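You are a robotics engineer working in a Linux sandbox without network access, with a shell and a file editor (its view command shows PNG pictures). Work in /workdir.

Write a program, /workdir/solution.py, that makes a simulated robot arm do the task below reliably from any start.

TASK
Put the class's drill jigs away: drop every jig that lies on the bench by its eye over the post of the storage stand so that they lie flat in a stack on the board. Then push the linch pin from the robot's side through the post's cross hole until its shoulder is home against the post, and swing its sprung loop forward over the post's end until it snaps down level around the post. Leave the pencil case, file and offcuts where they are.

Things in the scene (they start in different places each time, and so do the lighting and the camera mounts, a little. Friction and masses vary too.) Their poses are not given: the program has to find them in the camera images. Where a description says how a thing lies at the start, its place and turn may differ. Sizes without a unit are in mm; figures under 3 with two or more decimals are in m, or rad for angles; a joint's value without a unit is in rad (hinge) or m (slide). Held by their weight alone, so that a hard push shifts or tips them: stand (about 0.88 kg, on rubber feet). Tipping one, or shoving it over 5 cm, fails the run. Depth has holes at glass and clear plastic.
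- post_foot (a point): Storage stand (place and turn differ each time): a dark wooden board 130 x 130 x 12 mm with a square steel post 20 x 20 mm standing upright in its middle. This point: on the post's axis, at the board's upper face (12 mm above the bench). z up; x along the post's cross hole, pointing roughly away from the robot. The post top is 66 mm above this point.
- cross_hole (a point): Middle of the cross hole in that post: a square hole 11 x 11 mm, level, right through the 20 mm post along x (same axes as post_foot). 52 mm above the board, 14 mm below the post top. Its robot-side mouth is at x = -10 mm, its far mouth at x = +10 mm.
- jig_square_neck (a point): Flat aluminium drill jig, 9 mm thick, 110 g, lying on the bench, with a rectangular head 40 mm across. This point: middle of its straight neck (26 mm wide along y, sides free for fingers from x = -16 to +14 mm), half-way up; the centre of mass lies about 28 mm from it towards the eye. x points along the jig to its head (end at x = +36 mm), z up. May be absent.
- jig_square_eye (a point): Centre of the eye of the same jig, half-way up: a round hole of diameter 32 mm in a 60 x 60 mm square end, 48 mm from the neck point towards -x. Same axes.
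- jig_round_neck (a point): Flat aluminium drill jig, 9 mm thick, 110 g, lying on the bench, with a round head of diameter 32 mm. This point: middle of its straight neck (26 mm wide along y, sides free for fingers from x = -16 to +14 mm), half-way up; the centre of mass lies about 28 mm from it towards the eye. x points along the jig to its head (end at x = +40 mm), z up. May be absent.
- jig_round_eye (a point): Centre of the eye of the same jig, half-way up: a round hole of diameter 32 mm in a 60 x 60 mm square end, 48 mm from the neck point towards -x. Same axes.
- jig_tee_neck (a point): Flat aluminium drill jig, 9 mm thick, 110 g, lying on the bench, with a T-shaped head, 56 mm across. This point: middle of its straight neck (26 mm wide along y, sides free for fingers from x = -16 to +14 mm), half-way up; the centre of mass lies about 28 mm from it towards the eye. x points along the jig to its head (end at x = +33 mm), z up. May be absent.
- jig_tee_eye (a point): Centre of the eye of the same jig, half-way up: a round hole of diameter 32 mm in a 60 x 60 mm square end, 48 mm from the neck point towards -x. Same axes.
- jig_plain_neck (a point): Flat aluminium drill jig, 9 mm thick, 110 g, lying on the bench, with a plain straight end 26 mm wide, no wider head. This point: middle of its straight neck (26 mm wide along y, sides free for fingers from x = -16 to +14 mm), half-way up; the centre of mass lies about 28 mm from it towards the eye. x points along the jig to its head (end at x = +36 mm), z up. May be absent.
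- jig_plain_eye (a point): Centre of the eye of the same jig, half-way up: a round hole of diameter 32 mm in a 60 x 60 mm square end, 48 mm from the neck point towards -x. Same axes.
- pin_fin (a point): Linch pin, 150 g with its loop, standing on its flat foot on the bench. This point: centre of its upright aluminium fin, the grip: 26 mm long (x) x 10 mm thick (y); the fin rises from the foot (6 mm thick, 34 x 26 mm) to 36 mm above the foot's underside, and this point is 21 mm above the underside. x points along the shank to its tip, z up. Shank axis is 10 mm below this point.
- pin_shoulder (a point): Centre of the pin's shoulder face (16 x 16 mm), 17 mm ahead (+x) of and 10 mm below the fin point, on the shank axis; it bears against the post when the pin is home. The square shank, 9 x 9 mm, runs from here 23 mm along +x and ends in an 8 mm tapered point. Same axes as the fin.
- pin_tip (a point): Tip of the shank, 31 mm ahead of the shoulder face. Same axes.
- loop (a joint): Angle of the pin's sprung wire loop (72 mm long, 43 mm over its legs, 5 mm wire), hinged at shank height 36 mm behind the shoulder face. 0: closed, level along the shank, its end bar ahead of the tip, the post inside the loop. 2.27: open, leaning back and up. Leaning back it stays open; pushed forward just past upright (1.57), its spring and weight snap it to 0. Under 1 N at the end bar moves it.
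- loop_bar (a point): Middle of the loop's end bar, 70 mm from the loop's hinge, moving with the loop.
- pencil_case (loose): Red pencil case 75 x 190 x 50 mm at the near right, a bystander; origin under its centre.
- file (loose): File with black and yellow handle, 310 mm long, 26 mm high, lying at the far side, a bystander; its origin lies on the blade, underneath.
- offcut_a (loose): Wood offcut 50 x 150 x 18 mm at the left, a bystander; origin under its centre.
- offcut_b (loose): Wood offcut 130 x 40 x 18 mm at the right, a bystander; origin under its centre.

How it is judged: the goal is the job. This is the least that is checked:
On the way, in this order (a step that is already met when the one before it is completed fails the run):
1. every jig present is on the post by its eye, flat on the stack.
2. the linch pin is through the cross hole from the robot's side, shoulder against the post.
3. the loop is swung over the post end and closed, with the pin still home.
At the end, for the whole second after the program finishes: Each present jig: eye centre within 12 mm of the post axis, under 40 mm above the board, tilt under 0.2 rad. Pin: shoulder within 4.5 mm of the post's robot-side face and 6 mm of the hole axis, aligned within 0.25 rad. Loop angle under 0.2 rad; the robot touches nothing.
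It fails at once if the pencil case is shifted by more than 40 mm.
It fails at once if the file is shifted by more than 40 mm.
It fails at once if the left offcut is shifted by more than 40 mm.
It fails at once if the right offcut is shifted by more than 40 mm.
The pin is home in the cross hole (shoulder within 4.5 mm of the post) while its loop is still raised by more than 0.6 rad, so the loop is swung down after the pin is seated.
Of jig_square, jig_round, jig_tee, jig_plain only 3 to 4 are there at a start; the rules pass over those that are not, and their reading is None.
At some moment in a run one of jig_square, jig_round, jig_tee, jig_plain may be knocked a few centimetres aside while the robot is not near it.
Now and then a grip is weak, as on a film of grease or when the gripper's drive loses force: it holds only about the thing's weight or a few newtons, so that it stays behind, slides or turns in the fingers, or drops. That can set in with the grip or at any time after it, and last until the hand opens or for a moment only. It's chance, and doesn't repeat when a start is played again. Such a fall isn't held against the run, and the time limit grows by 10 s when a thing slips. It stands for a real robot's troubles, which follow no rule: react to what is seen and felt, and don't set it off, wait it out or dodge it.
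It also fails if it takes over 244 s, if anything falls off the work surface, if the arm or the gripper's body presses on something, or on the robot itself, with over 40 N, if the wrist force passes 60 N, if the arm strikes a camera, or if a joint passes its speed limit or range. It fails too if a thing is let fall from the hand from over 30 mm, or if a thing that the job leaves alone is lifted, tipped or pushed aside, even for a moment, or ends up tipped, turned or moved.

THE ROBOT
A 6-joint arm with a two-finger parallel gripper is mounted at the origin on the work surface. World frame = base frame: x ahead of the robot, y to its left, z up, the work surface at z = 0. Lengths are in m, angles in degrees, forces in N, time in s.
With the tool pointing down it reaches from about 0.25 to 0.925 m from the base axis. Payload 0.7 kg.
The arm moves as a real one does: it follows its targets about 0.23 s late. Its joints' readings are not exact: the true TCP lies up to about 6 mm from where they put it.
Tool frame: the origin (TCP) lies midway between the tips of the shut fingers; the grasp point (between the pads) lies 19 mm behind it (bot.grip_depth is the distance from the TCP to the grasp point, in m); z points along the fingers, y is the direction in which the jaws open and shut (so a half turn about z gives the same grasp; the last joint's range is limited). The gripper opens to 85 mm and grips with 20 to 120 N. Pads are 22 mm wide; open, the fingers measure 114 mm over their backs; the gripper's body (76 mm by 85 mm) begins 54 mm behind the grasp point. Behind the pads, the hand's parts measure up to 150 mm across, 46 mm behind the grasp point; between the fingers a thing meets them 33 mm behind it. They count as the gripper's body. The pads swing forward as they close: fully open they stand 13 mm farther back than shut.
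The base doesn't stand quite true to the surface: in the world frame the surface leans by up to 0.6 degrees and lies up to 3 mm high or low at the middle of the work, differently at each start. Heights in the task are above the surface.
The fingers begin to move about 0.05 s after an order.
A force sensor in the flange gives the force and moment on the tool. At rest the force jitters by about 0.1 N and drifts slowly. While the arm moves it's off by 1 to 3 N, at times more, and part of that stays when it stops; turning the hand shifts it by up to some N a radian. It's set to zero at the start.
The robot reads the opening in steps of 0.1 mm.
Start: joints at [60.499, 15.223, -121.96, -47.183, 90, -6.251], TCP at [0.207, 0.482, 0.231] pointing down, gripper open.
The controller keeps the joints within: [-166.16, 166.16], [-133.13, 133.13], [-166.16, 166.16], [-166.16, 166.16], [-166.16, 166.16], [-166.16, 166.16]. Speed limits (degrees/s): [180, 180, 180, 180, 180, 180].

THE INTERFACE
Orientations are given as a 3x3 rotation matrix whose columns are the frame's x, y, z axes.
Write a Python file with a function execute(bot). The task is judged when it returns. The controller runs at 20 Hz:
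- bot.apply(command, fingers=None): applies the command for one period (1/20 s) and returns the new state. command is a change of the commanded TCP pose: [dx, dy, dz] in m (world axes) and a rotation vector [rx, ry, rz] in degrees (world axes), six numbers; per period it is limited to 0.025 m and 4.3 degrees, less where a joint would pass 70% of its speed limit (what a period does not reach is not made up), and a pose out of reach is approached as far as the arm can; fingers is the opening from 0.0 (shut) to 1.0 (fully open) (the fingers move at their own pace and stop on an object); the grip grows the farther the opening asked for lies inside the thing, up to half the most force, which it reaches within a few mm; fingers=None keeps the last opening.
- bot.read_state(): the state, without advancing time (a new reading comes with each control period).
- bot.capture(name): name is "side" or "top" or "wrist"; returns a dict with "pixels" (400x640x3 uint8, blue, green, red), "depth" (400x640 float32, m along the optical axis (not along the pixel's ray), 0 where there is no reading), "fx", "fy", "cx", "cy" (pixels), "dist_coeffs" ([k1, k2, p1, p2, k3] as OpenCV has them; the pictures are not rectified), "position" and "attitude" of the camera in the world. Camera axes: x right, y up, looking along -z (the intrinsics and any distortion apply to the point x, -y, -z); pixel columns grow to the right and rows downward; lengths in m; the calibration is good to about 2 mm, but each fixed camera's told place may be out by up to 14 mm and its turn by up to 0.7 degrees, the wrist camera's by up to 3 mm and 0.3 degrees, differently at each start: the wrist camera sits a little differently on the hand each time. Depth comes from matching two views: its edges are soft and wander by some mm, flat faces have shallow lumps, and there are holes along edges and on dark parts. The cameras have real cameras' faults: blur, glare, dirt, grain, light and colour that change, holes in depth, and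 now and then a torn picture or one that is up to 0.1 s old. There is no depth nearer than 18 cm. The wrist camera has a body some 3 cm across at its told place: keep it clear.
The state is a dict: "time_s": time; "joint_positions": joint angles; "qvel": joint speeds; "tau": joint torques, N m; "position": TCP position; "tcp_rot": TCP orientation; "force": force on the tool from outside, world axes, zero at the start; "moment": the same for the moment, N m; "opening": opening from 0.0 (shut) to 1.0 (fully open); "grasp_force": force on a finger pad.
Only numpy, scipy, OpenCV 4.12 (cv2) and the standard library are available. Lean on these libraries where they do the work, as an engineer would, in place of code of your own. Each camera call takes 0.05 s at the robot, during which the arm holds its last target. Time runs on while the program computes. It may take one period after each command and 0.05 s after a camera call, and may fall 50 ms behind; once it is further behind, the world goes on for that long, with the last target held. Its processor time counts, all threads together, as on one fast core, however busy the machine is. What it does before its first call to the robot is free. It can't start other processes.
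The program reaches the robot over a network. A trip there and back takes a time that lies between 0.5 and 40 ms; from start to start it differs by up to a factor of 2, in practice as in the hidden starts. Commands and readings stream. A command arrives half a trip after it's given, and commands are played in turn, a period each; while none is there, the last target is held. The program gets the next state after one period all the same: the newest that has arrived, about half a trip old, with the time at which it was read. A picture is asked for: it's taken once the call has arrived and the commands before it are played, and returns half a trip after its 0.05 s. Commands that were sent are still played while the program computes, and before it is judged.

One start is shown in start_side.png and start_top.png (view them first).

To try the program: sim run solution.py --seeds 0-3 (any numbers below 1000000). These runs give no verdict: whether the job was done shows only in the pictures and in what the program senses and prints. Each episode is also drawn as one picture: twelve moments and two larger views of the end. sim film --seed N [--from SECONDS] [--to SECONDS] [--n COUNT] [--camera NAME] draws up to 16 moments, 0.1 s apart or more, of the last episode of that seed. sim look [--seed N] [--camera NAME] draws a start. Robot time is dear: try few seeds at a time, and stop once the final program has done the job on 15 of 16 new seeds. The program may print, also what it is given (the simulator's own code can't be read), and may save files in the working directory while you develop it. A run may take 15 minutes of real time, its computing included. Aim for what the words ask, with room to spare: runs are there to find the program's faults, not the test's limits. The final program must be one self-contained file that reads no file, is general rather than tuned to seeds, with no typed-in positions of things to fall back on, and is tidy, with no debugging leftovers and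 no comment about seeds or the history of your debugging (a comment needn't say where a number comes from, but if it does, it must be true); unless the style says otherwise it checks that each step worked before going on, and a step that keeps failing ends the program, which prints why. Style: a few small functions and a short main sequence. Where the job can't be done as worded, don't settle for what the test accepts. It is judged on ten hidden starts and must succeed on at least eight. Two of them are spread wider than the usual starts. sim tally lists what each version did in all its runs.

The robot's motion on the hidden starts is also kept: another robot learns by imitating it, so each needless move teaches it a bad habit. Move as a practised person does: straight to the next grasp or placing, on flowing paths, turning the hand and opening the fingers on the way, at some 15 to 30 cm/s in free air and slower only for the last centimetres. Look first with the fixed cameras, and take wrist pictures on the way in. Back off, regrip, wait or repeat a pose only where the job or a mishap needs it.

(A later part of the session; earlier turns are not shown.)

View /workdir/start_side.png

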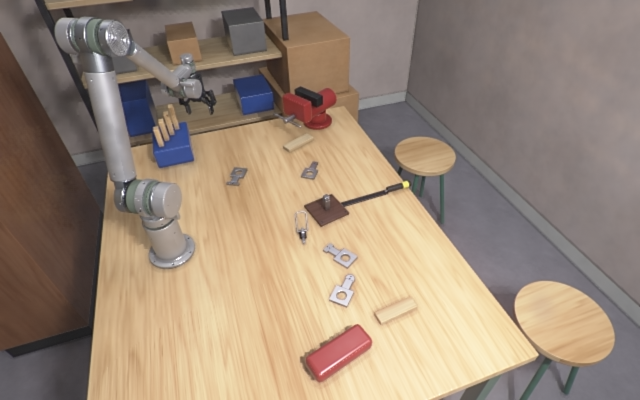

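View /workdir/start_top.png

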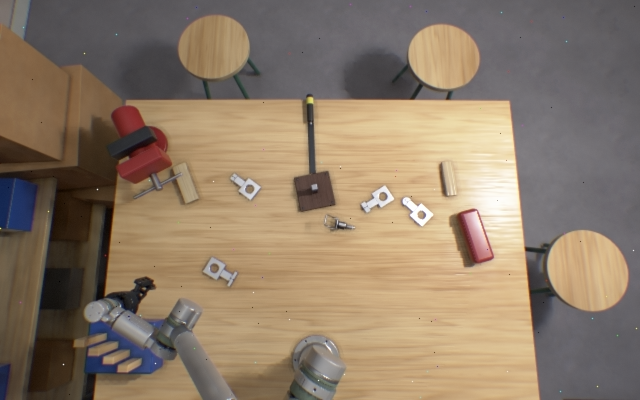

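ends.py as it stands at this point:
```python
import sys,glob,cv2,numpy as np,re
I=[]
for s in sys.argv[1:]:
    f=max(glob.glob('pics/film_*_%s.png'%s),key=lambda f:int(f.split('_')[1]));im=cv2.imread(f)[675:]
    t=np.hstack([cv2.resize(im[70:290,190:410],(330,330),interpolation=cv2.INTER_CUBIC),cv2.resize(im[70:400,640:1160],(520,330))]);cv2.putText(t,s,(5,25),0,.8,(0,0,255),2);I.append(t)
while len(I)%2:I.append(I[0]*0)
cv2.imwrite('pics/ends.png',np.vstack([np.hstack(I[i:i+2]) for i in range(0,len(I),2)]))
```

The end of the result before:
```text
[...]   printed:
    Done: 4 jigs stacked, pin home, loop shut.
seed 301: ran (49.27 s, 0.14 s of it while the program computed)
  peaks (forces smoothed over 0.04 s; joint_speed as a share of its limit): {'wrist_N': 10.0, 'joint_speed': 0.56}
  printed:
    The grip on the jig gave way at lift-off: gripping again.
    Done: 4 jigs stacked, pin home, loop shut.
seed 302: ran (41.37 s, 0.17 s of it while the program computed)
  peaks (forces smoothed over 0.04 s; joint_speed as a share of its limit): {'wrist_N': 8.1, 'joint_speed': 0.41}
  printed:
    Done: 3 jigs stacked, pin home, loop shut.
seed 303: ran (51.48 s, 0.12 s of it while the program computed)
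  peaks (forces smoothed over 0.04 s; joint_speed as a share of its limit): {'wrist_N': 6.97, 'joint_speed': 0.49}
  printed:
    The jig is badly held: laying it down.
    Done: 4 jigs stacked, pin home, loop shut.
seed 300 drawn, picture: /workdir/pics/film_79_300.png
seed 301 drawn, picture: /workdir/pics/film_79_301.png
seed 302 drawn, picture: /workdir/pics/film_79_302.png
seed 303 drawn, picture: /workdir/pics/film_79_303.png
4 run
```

```bash
cd /workdir && sim run solution.py --seeds 304-307; cat > fe.py <<'E'
import sys,glob,cv2,numpy as np,os
I=[]
for s in sys.argv[1:]:
    f=max(glob.glob('pics/film_*_%s.png'%s),key=os.path.getmtime);im=cv2.imread(f)[675:]
    a=im[70:290,190:410];a=cv2.resize(a,(330,330),interpolation=cv2.INTER_CUBIC);b=cv2.resize(im[90:,600:],(550,330))
    x=np.hstack([a,b]);cv2.putText(x,s,(5,25),0,.8,(0,0,255),2);I.append(x)
if len(I)%2:I.append(I[0]*0)
cv2.imwrite('pics/ends.png',np.vstack([np.hstack(I[i:i+2]) for i in range(0,len(I),2)]))
E
python3 fe.py 300 301 302 303 304 305 306 307
```

View /workdir/pics/ends.png

```text
seed 304: ran (43.18 s, 0.23 s of it while the program computed)
  peaks (forces smoothed over 0.04 s; joint_speed as a share of its limit): {'wrist_N': 9.88, 'joint_speed': 0.56}
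  printed:
    The grip on the jig gave way at lift-off: gripping again.
    The grip on the pin gave way at lift-off: gripping again.
    Done: 3 jigs stacked, pin home, loop shut.
seed 305: ran (48.47 s, 0.23 s of it while the program computed)
  peaks (forces smoothed over 0.04 s; joint_speed as a share of its limit): {'wrist_N': 19.59, 'joint_speed': 0.54}
  printed:
    The grip on the jig gave way at lift-off: gripping again.
    The grip on the pin gave way at lift-off: gripping again.
    The pin caught at the hole.
    Done: 3 jigs stacked, pin home, loop shut.
seed 306: ran (49.81 s, 0.12 s of it while the program computed)
  peaks (forces smoothed over 0.04 s; joint_speed as a share of its limit): {'wrist_N': 13.3, 'joint_speed': 0.5}
  printed:
    Done: 4 jigs stacked, pin home, loop shut.
seed 307: ran (50.93 s, 0.12 s of it while the program computed)
  peaks (forces smoothed over 0.04 s; joint_speed as a share of its limit): {'wrist_N': 11.41, 'joint_speed': 0.47}
  printed:
    Done: 4 jigs stacked, pin home, loop shut.
seed 304 drawn, picture: /workdir/pics/film_83_304.png
seed 305 drawn, picture: /workdir/pics/film_83_305.png
seed 306 drawn, picture: /workdir/pics/film_83_306.png
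seed 307 drawn, picture: /workdir/pics/film_83_307.png
4 run
```

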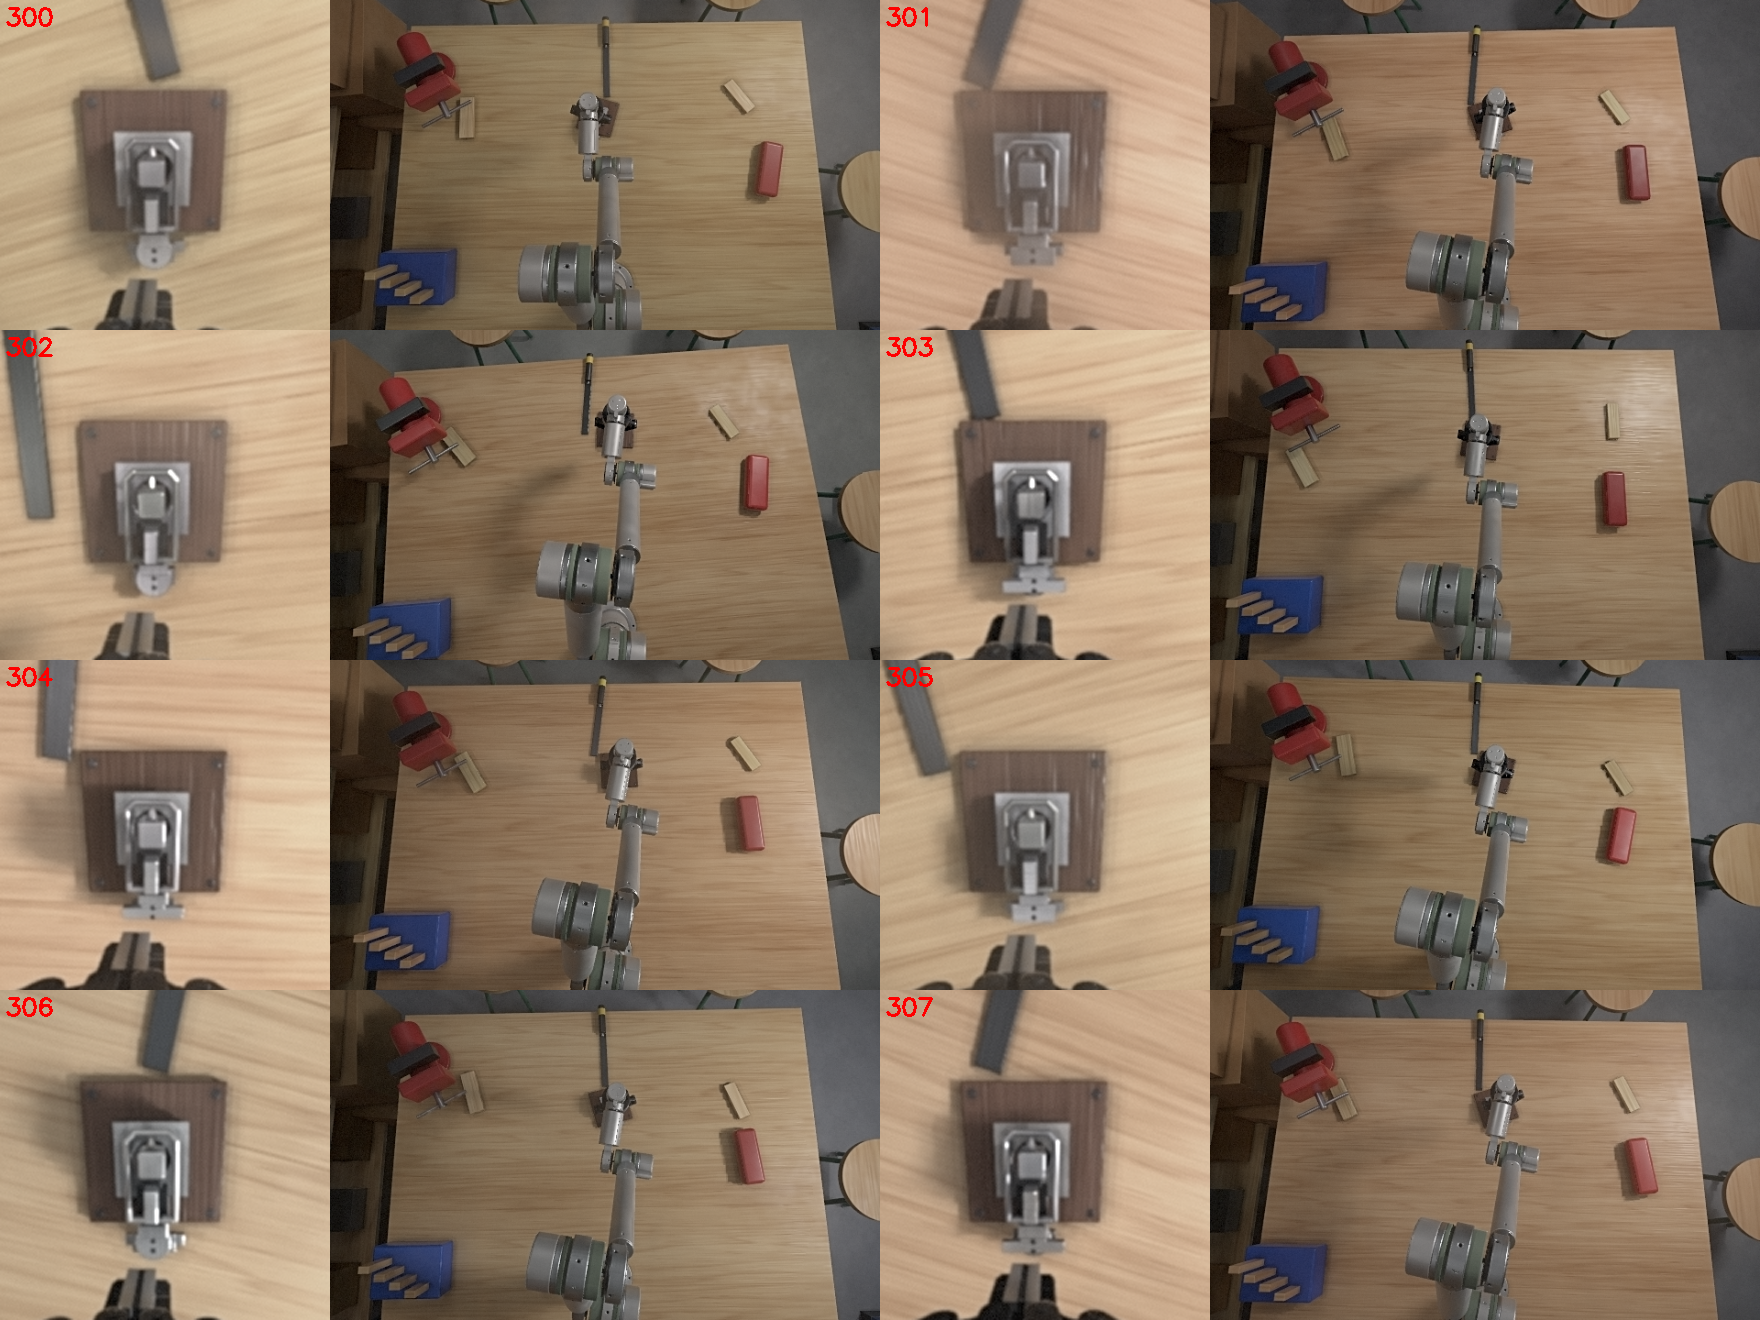

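```bash
cd /workdir && sim run solution.py --seeds 308-311 | grep -v drawn; sim run solution.py --seeds 312-315 | grep -v drawn; python3 fe.py 308 309 310 311 312 313 314 315; sim tally | tail -4
```

View /workdir/pics/ends.png

```text
seed 308: ran (40.43 s, 0.24 s of it while the program computed)
  peaks (forces smoothed over 0.04 s; joint_speed as a share of its limit): {'wrist_N': 9.45, 'joint_speed': 0.56}
  printed:
    Done: 3 jigs stacked, pin home, loop shut.
seed 309: ran (48.52 s, 0.18 s of it while the program computed)
  peaks (forces smoothed over 0.04 s; joint_speed as a share of its limit): {'wrist_N': 8.9, 'joint_speed': 0.51}
  printed:
    The grip on the jig gave way at lift-off: gripping again.
    Done: 4 jigs stacked, pin home, loop shut.
seed 310: ran (47.21 s, 0.3 s of it while the program computed)
  peaks (forces smoothed over 0.04 s; joint_speed as a share of its limit): {'wrist_N': 8.08, 'joint_speed': 0.4}
  printed:
    Done: 4 jigs stacked, pin home, loop shut.
seed 311: ran (51.42 s, 0.12 s of it while the program computed)
  peaks (forces smoothed over 0.04 s; joint_speed as a share of its limit): {'wrist_N': 11.59, 'joint_speed': 0.45}
  printed:
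    Done: 4 jigs stacked, pin home, loop shut.
4 run
seed 312: ran (54.98 s, 1.12 s of it while the program computed)
  peaks (forces smoothed over 0.04 s; joint_speed as a share of its limit): {'wrist_N': 8.42, 'joint_speed': 0.44}
  printed:
    The jig is not where it was expected: looking for it.
    What the fixed cameras took for a jig is none.
    The pin is not where it was expected: looking for it.
    Done: 3 jigs stacked, pin home, loop shut.
seed 313: ran (45.15 s, 0.33 s of it while the program computed)
  peaks (forces smoothed over 0.04 s; joint_speed as a share of its limit): {'wrist_N': 6.98, 'joint_speed': 0.47}
  printed:
    Done: 3 jigs stacked, pin home, loop shut.
seed 314: ran (48.14 s, 0.19 s of it while the program computed)
  peaks (forces smoothed over 0.04 s; joint_speed as a share of its limit): {'wrist_N': 6.51, 'joint_speed': 0.4}
  printed:
    Done: 4 jigs stacked, pin home, loop shut.
seed 315: ran (45.59 s, 0.15 s of it while the program computed)
  peaks (forces smoothed over 0.04 s; joint_speed as a share of its limit): {'wrist_N': 5.72, 'joint_speed': 0.53}
  printed:
    The grip on the jig gave way at lift-off: gripping again.
    The grip on the pin gave way at lift-off: gripping again.
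    Done: 3 jigs stacked, pin home, loop shut.
4 run
version 41, d/dev_110.py: 1 runs, on seeds 110; peak wrist force 8 N, highest fall 0 mm, largest shift of a thing to be left alone 0 mm
version 42, d/dev_206.py: 1 runs, on seeds 206; peak wrist force 8 N, highest fall 0 mm, largest shift of a thing to be left alone 0 mm
version 43, d/dev_207.py: 1 runs, on seeds 207; peak wrist force 6 N, highest fall 0 mm, largest shift of a thing to be left alone 0 mm
version 44, solution.py as it stands: 16 runs, on seeds 300-315; peak wrist force 20 N, highest fall 23 mm, largest shift of a thing to be left alone 0 mm
```

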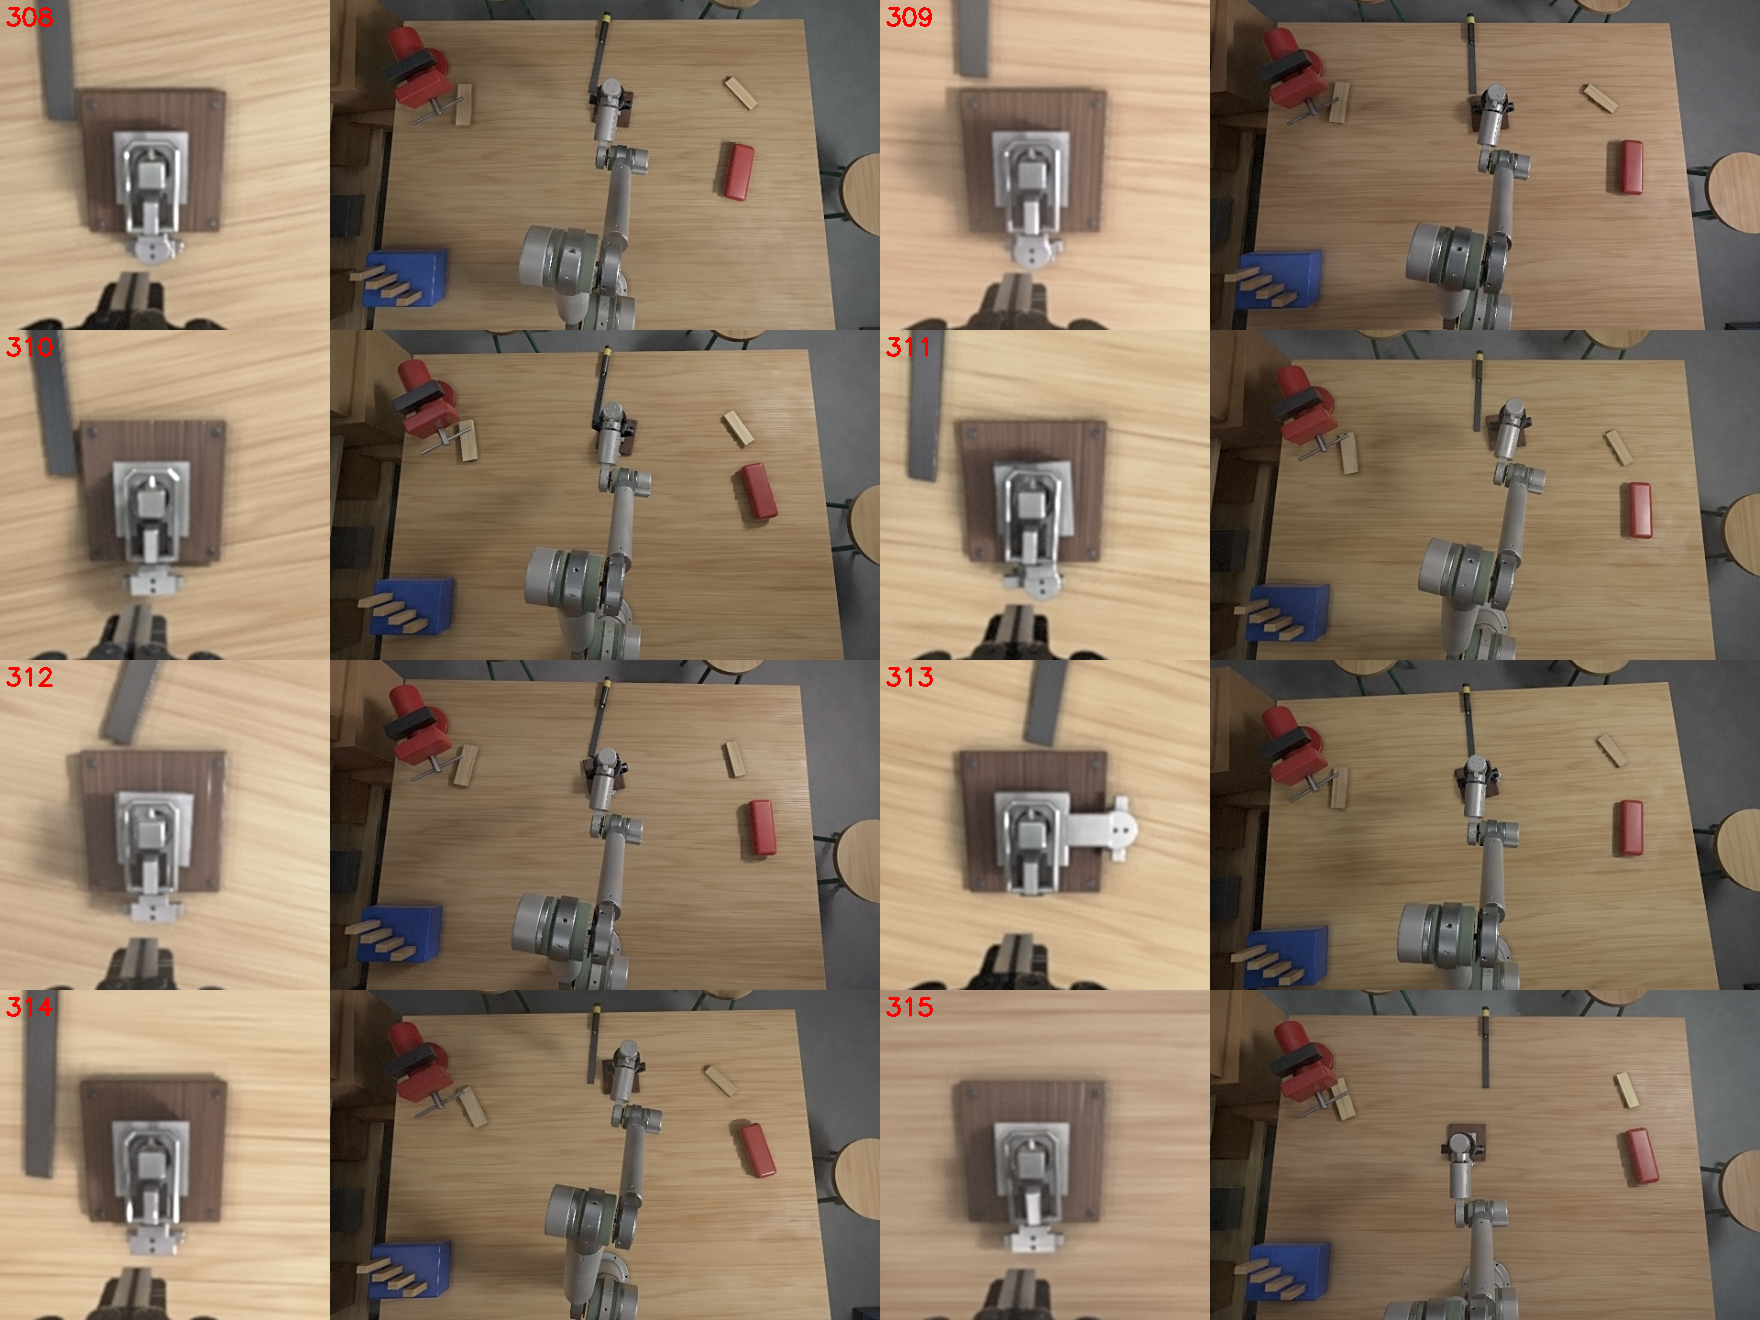

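View /workdir/pics/film_79_303.png

```bash
cd /workdir && sim film --seed 312 --from 0 --to 44 --n 16 --camera top; sim film --seed 303 --from 0 --to 45 --n 16 --camera wrist
```

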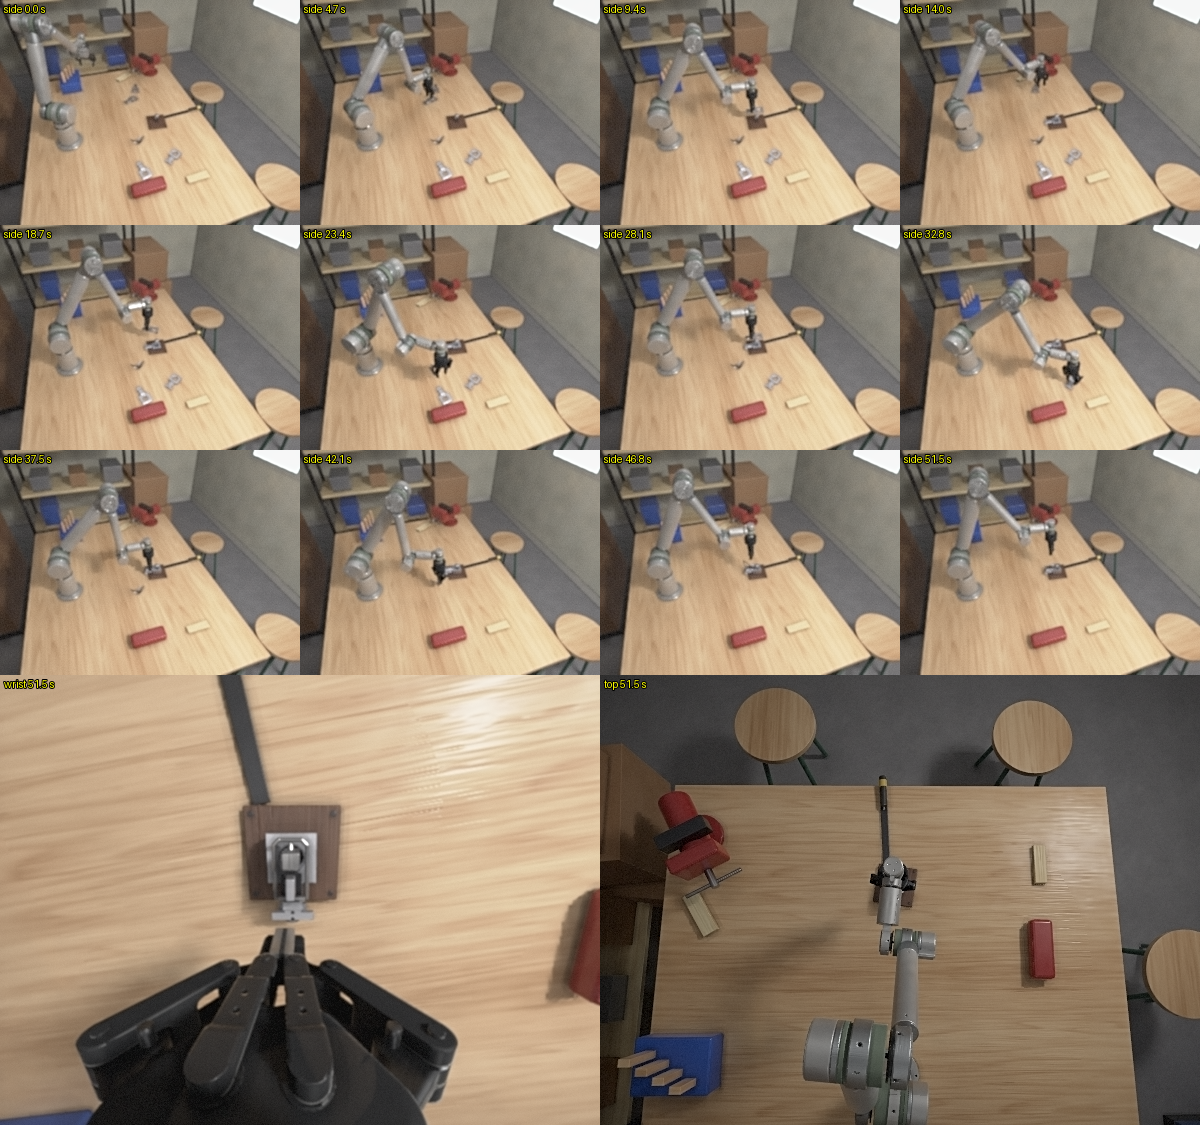

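```text
picture: /workdir/pics/part_10_312.png
picture: /workdir/pics/part_11_303.png
```

```bash
cd /workdir && sim film --seed 303 --from 2.8 --to 5.8 --n 16 --camera wrist
```

View /workdir/pics/part_12_303.png

View /workdir/pics/part_10_312.png

```text
picture: /workdir/pics/part_12_303.png
```

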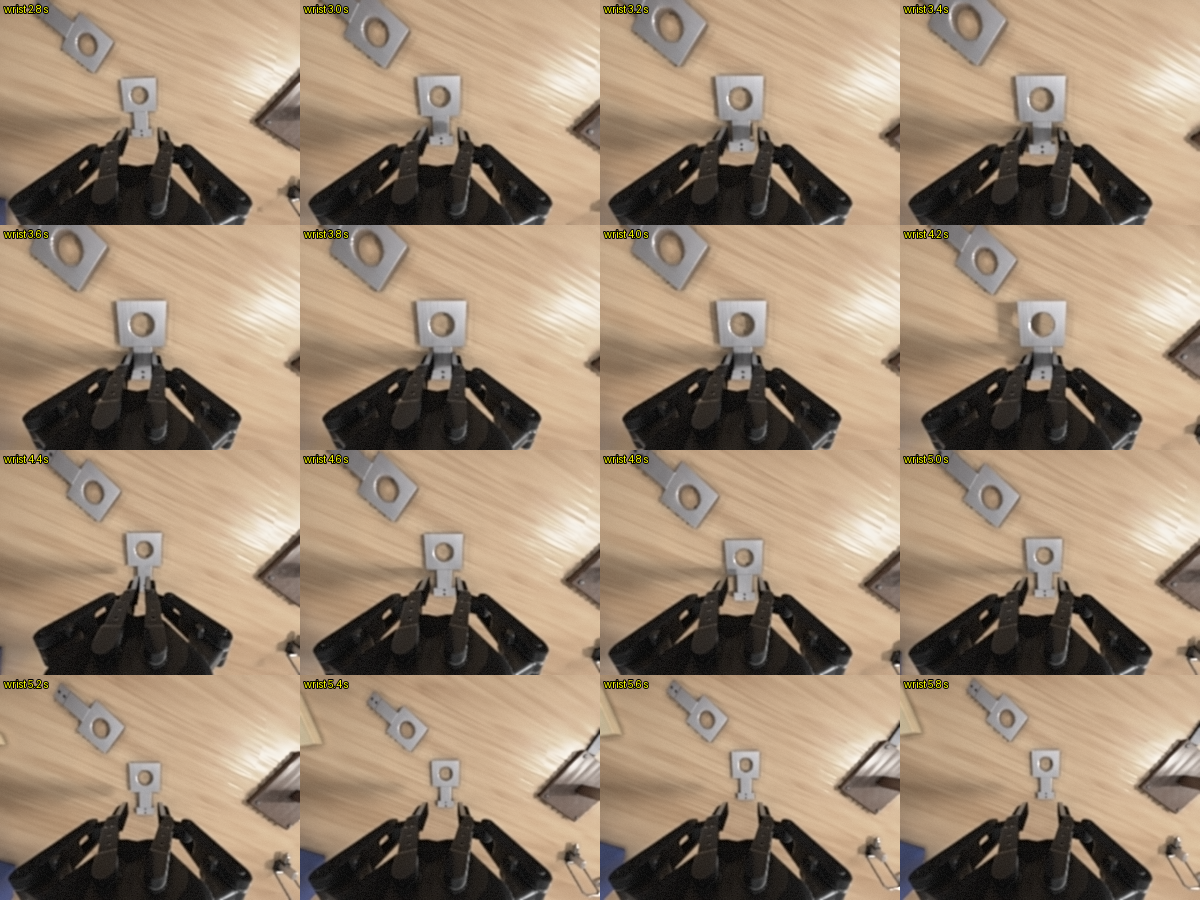

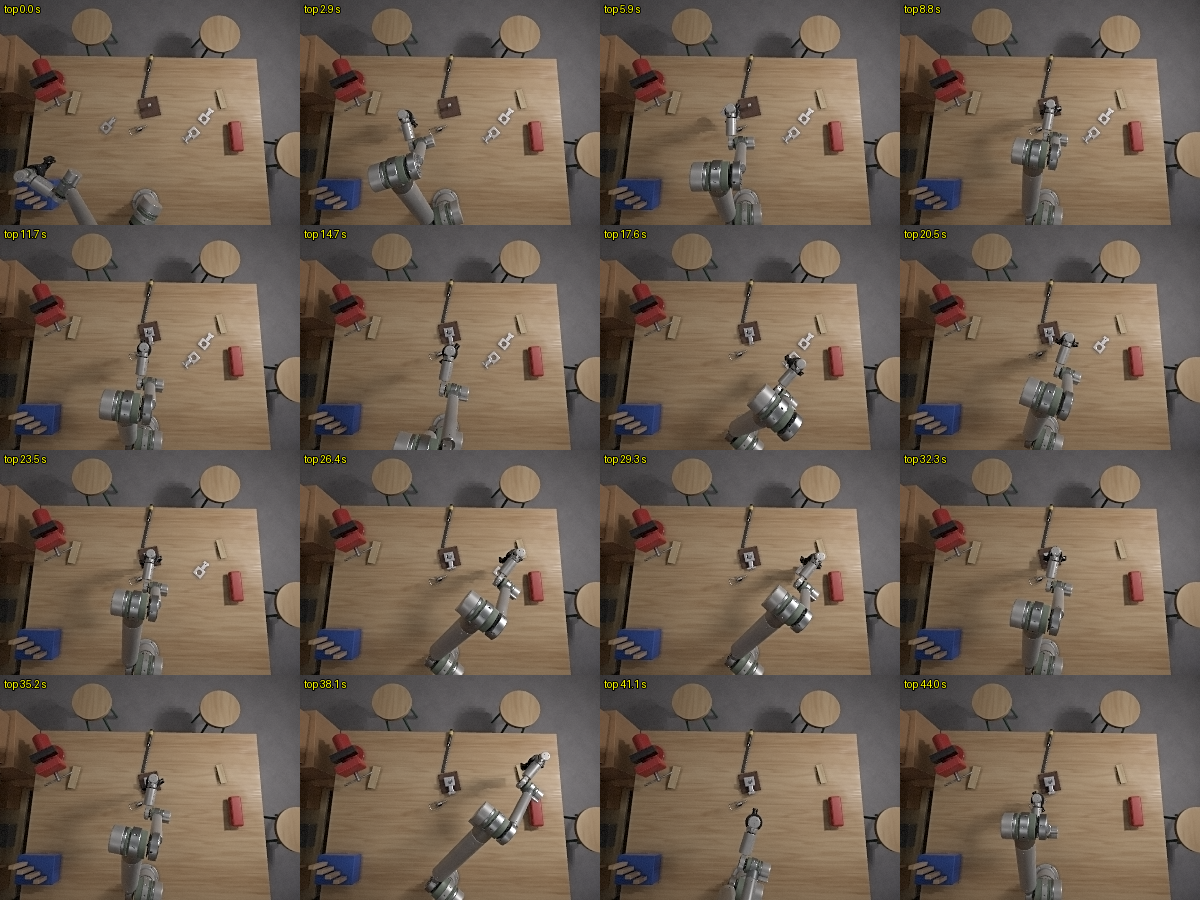

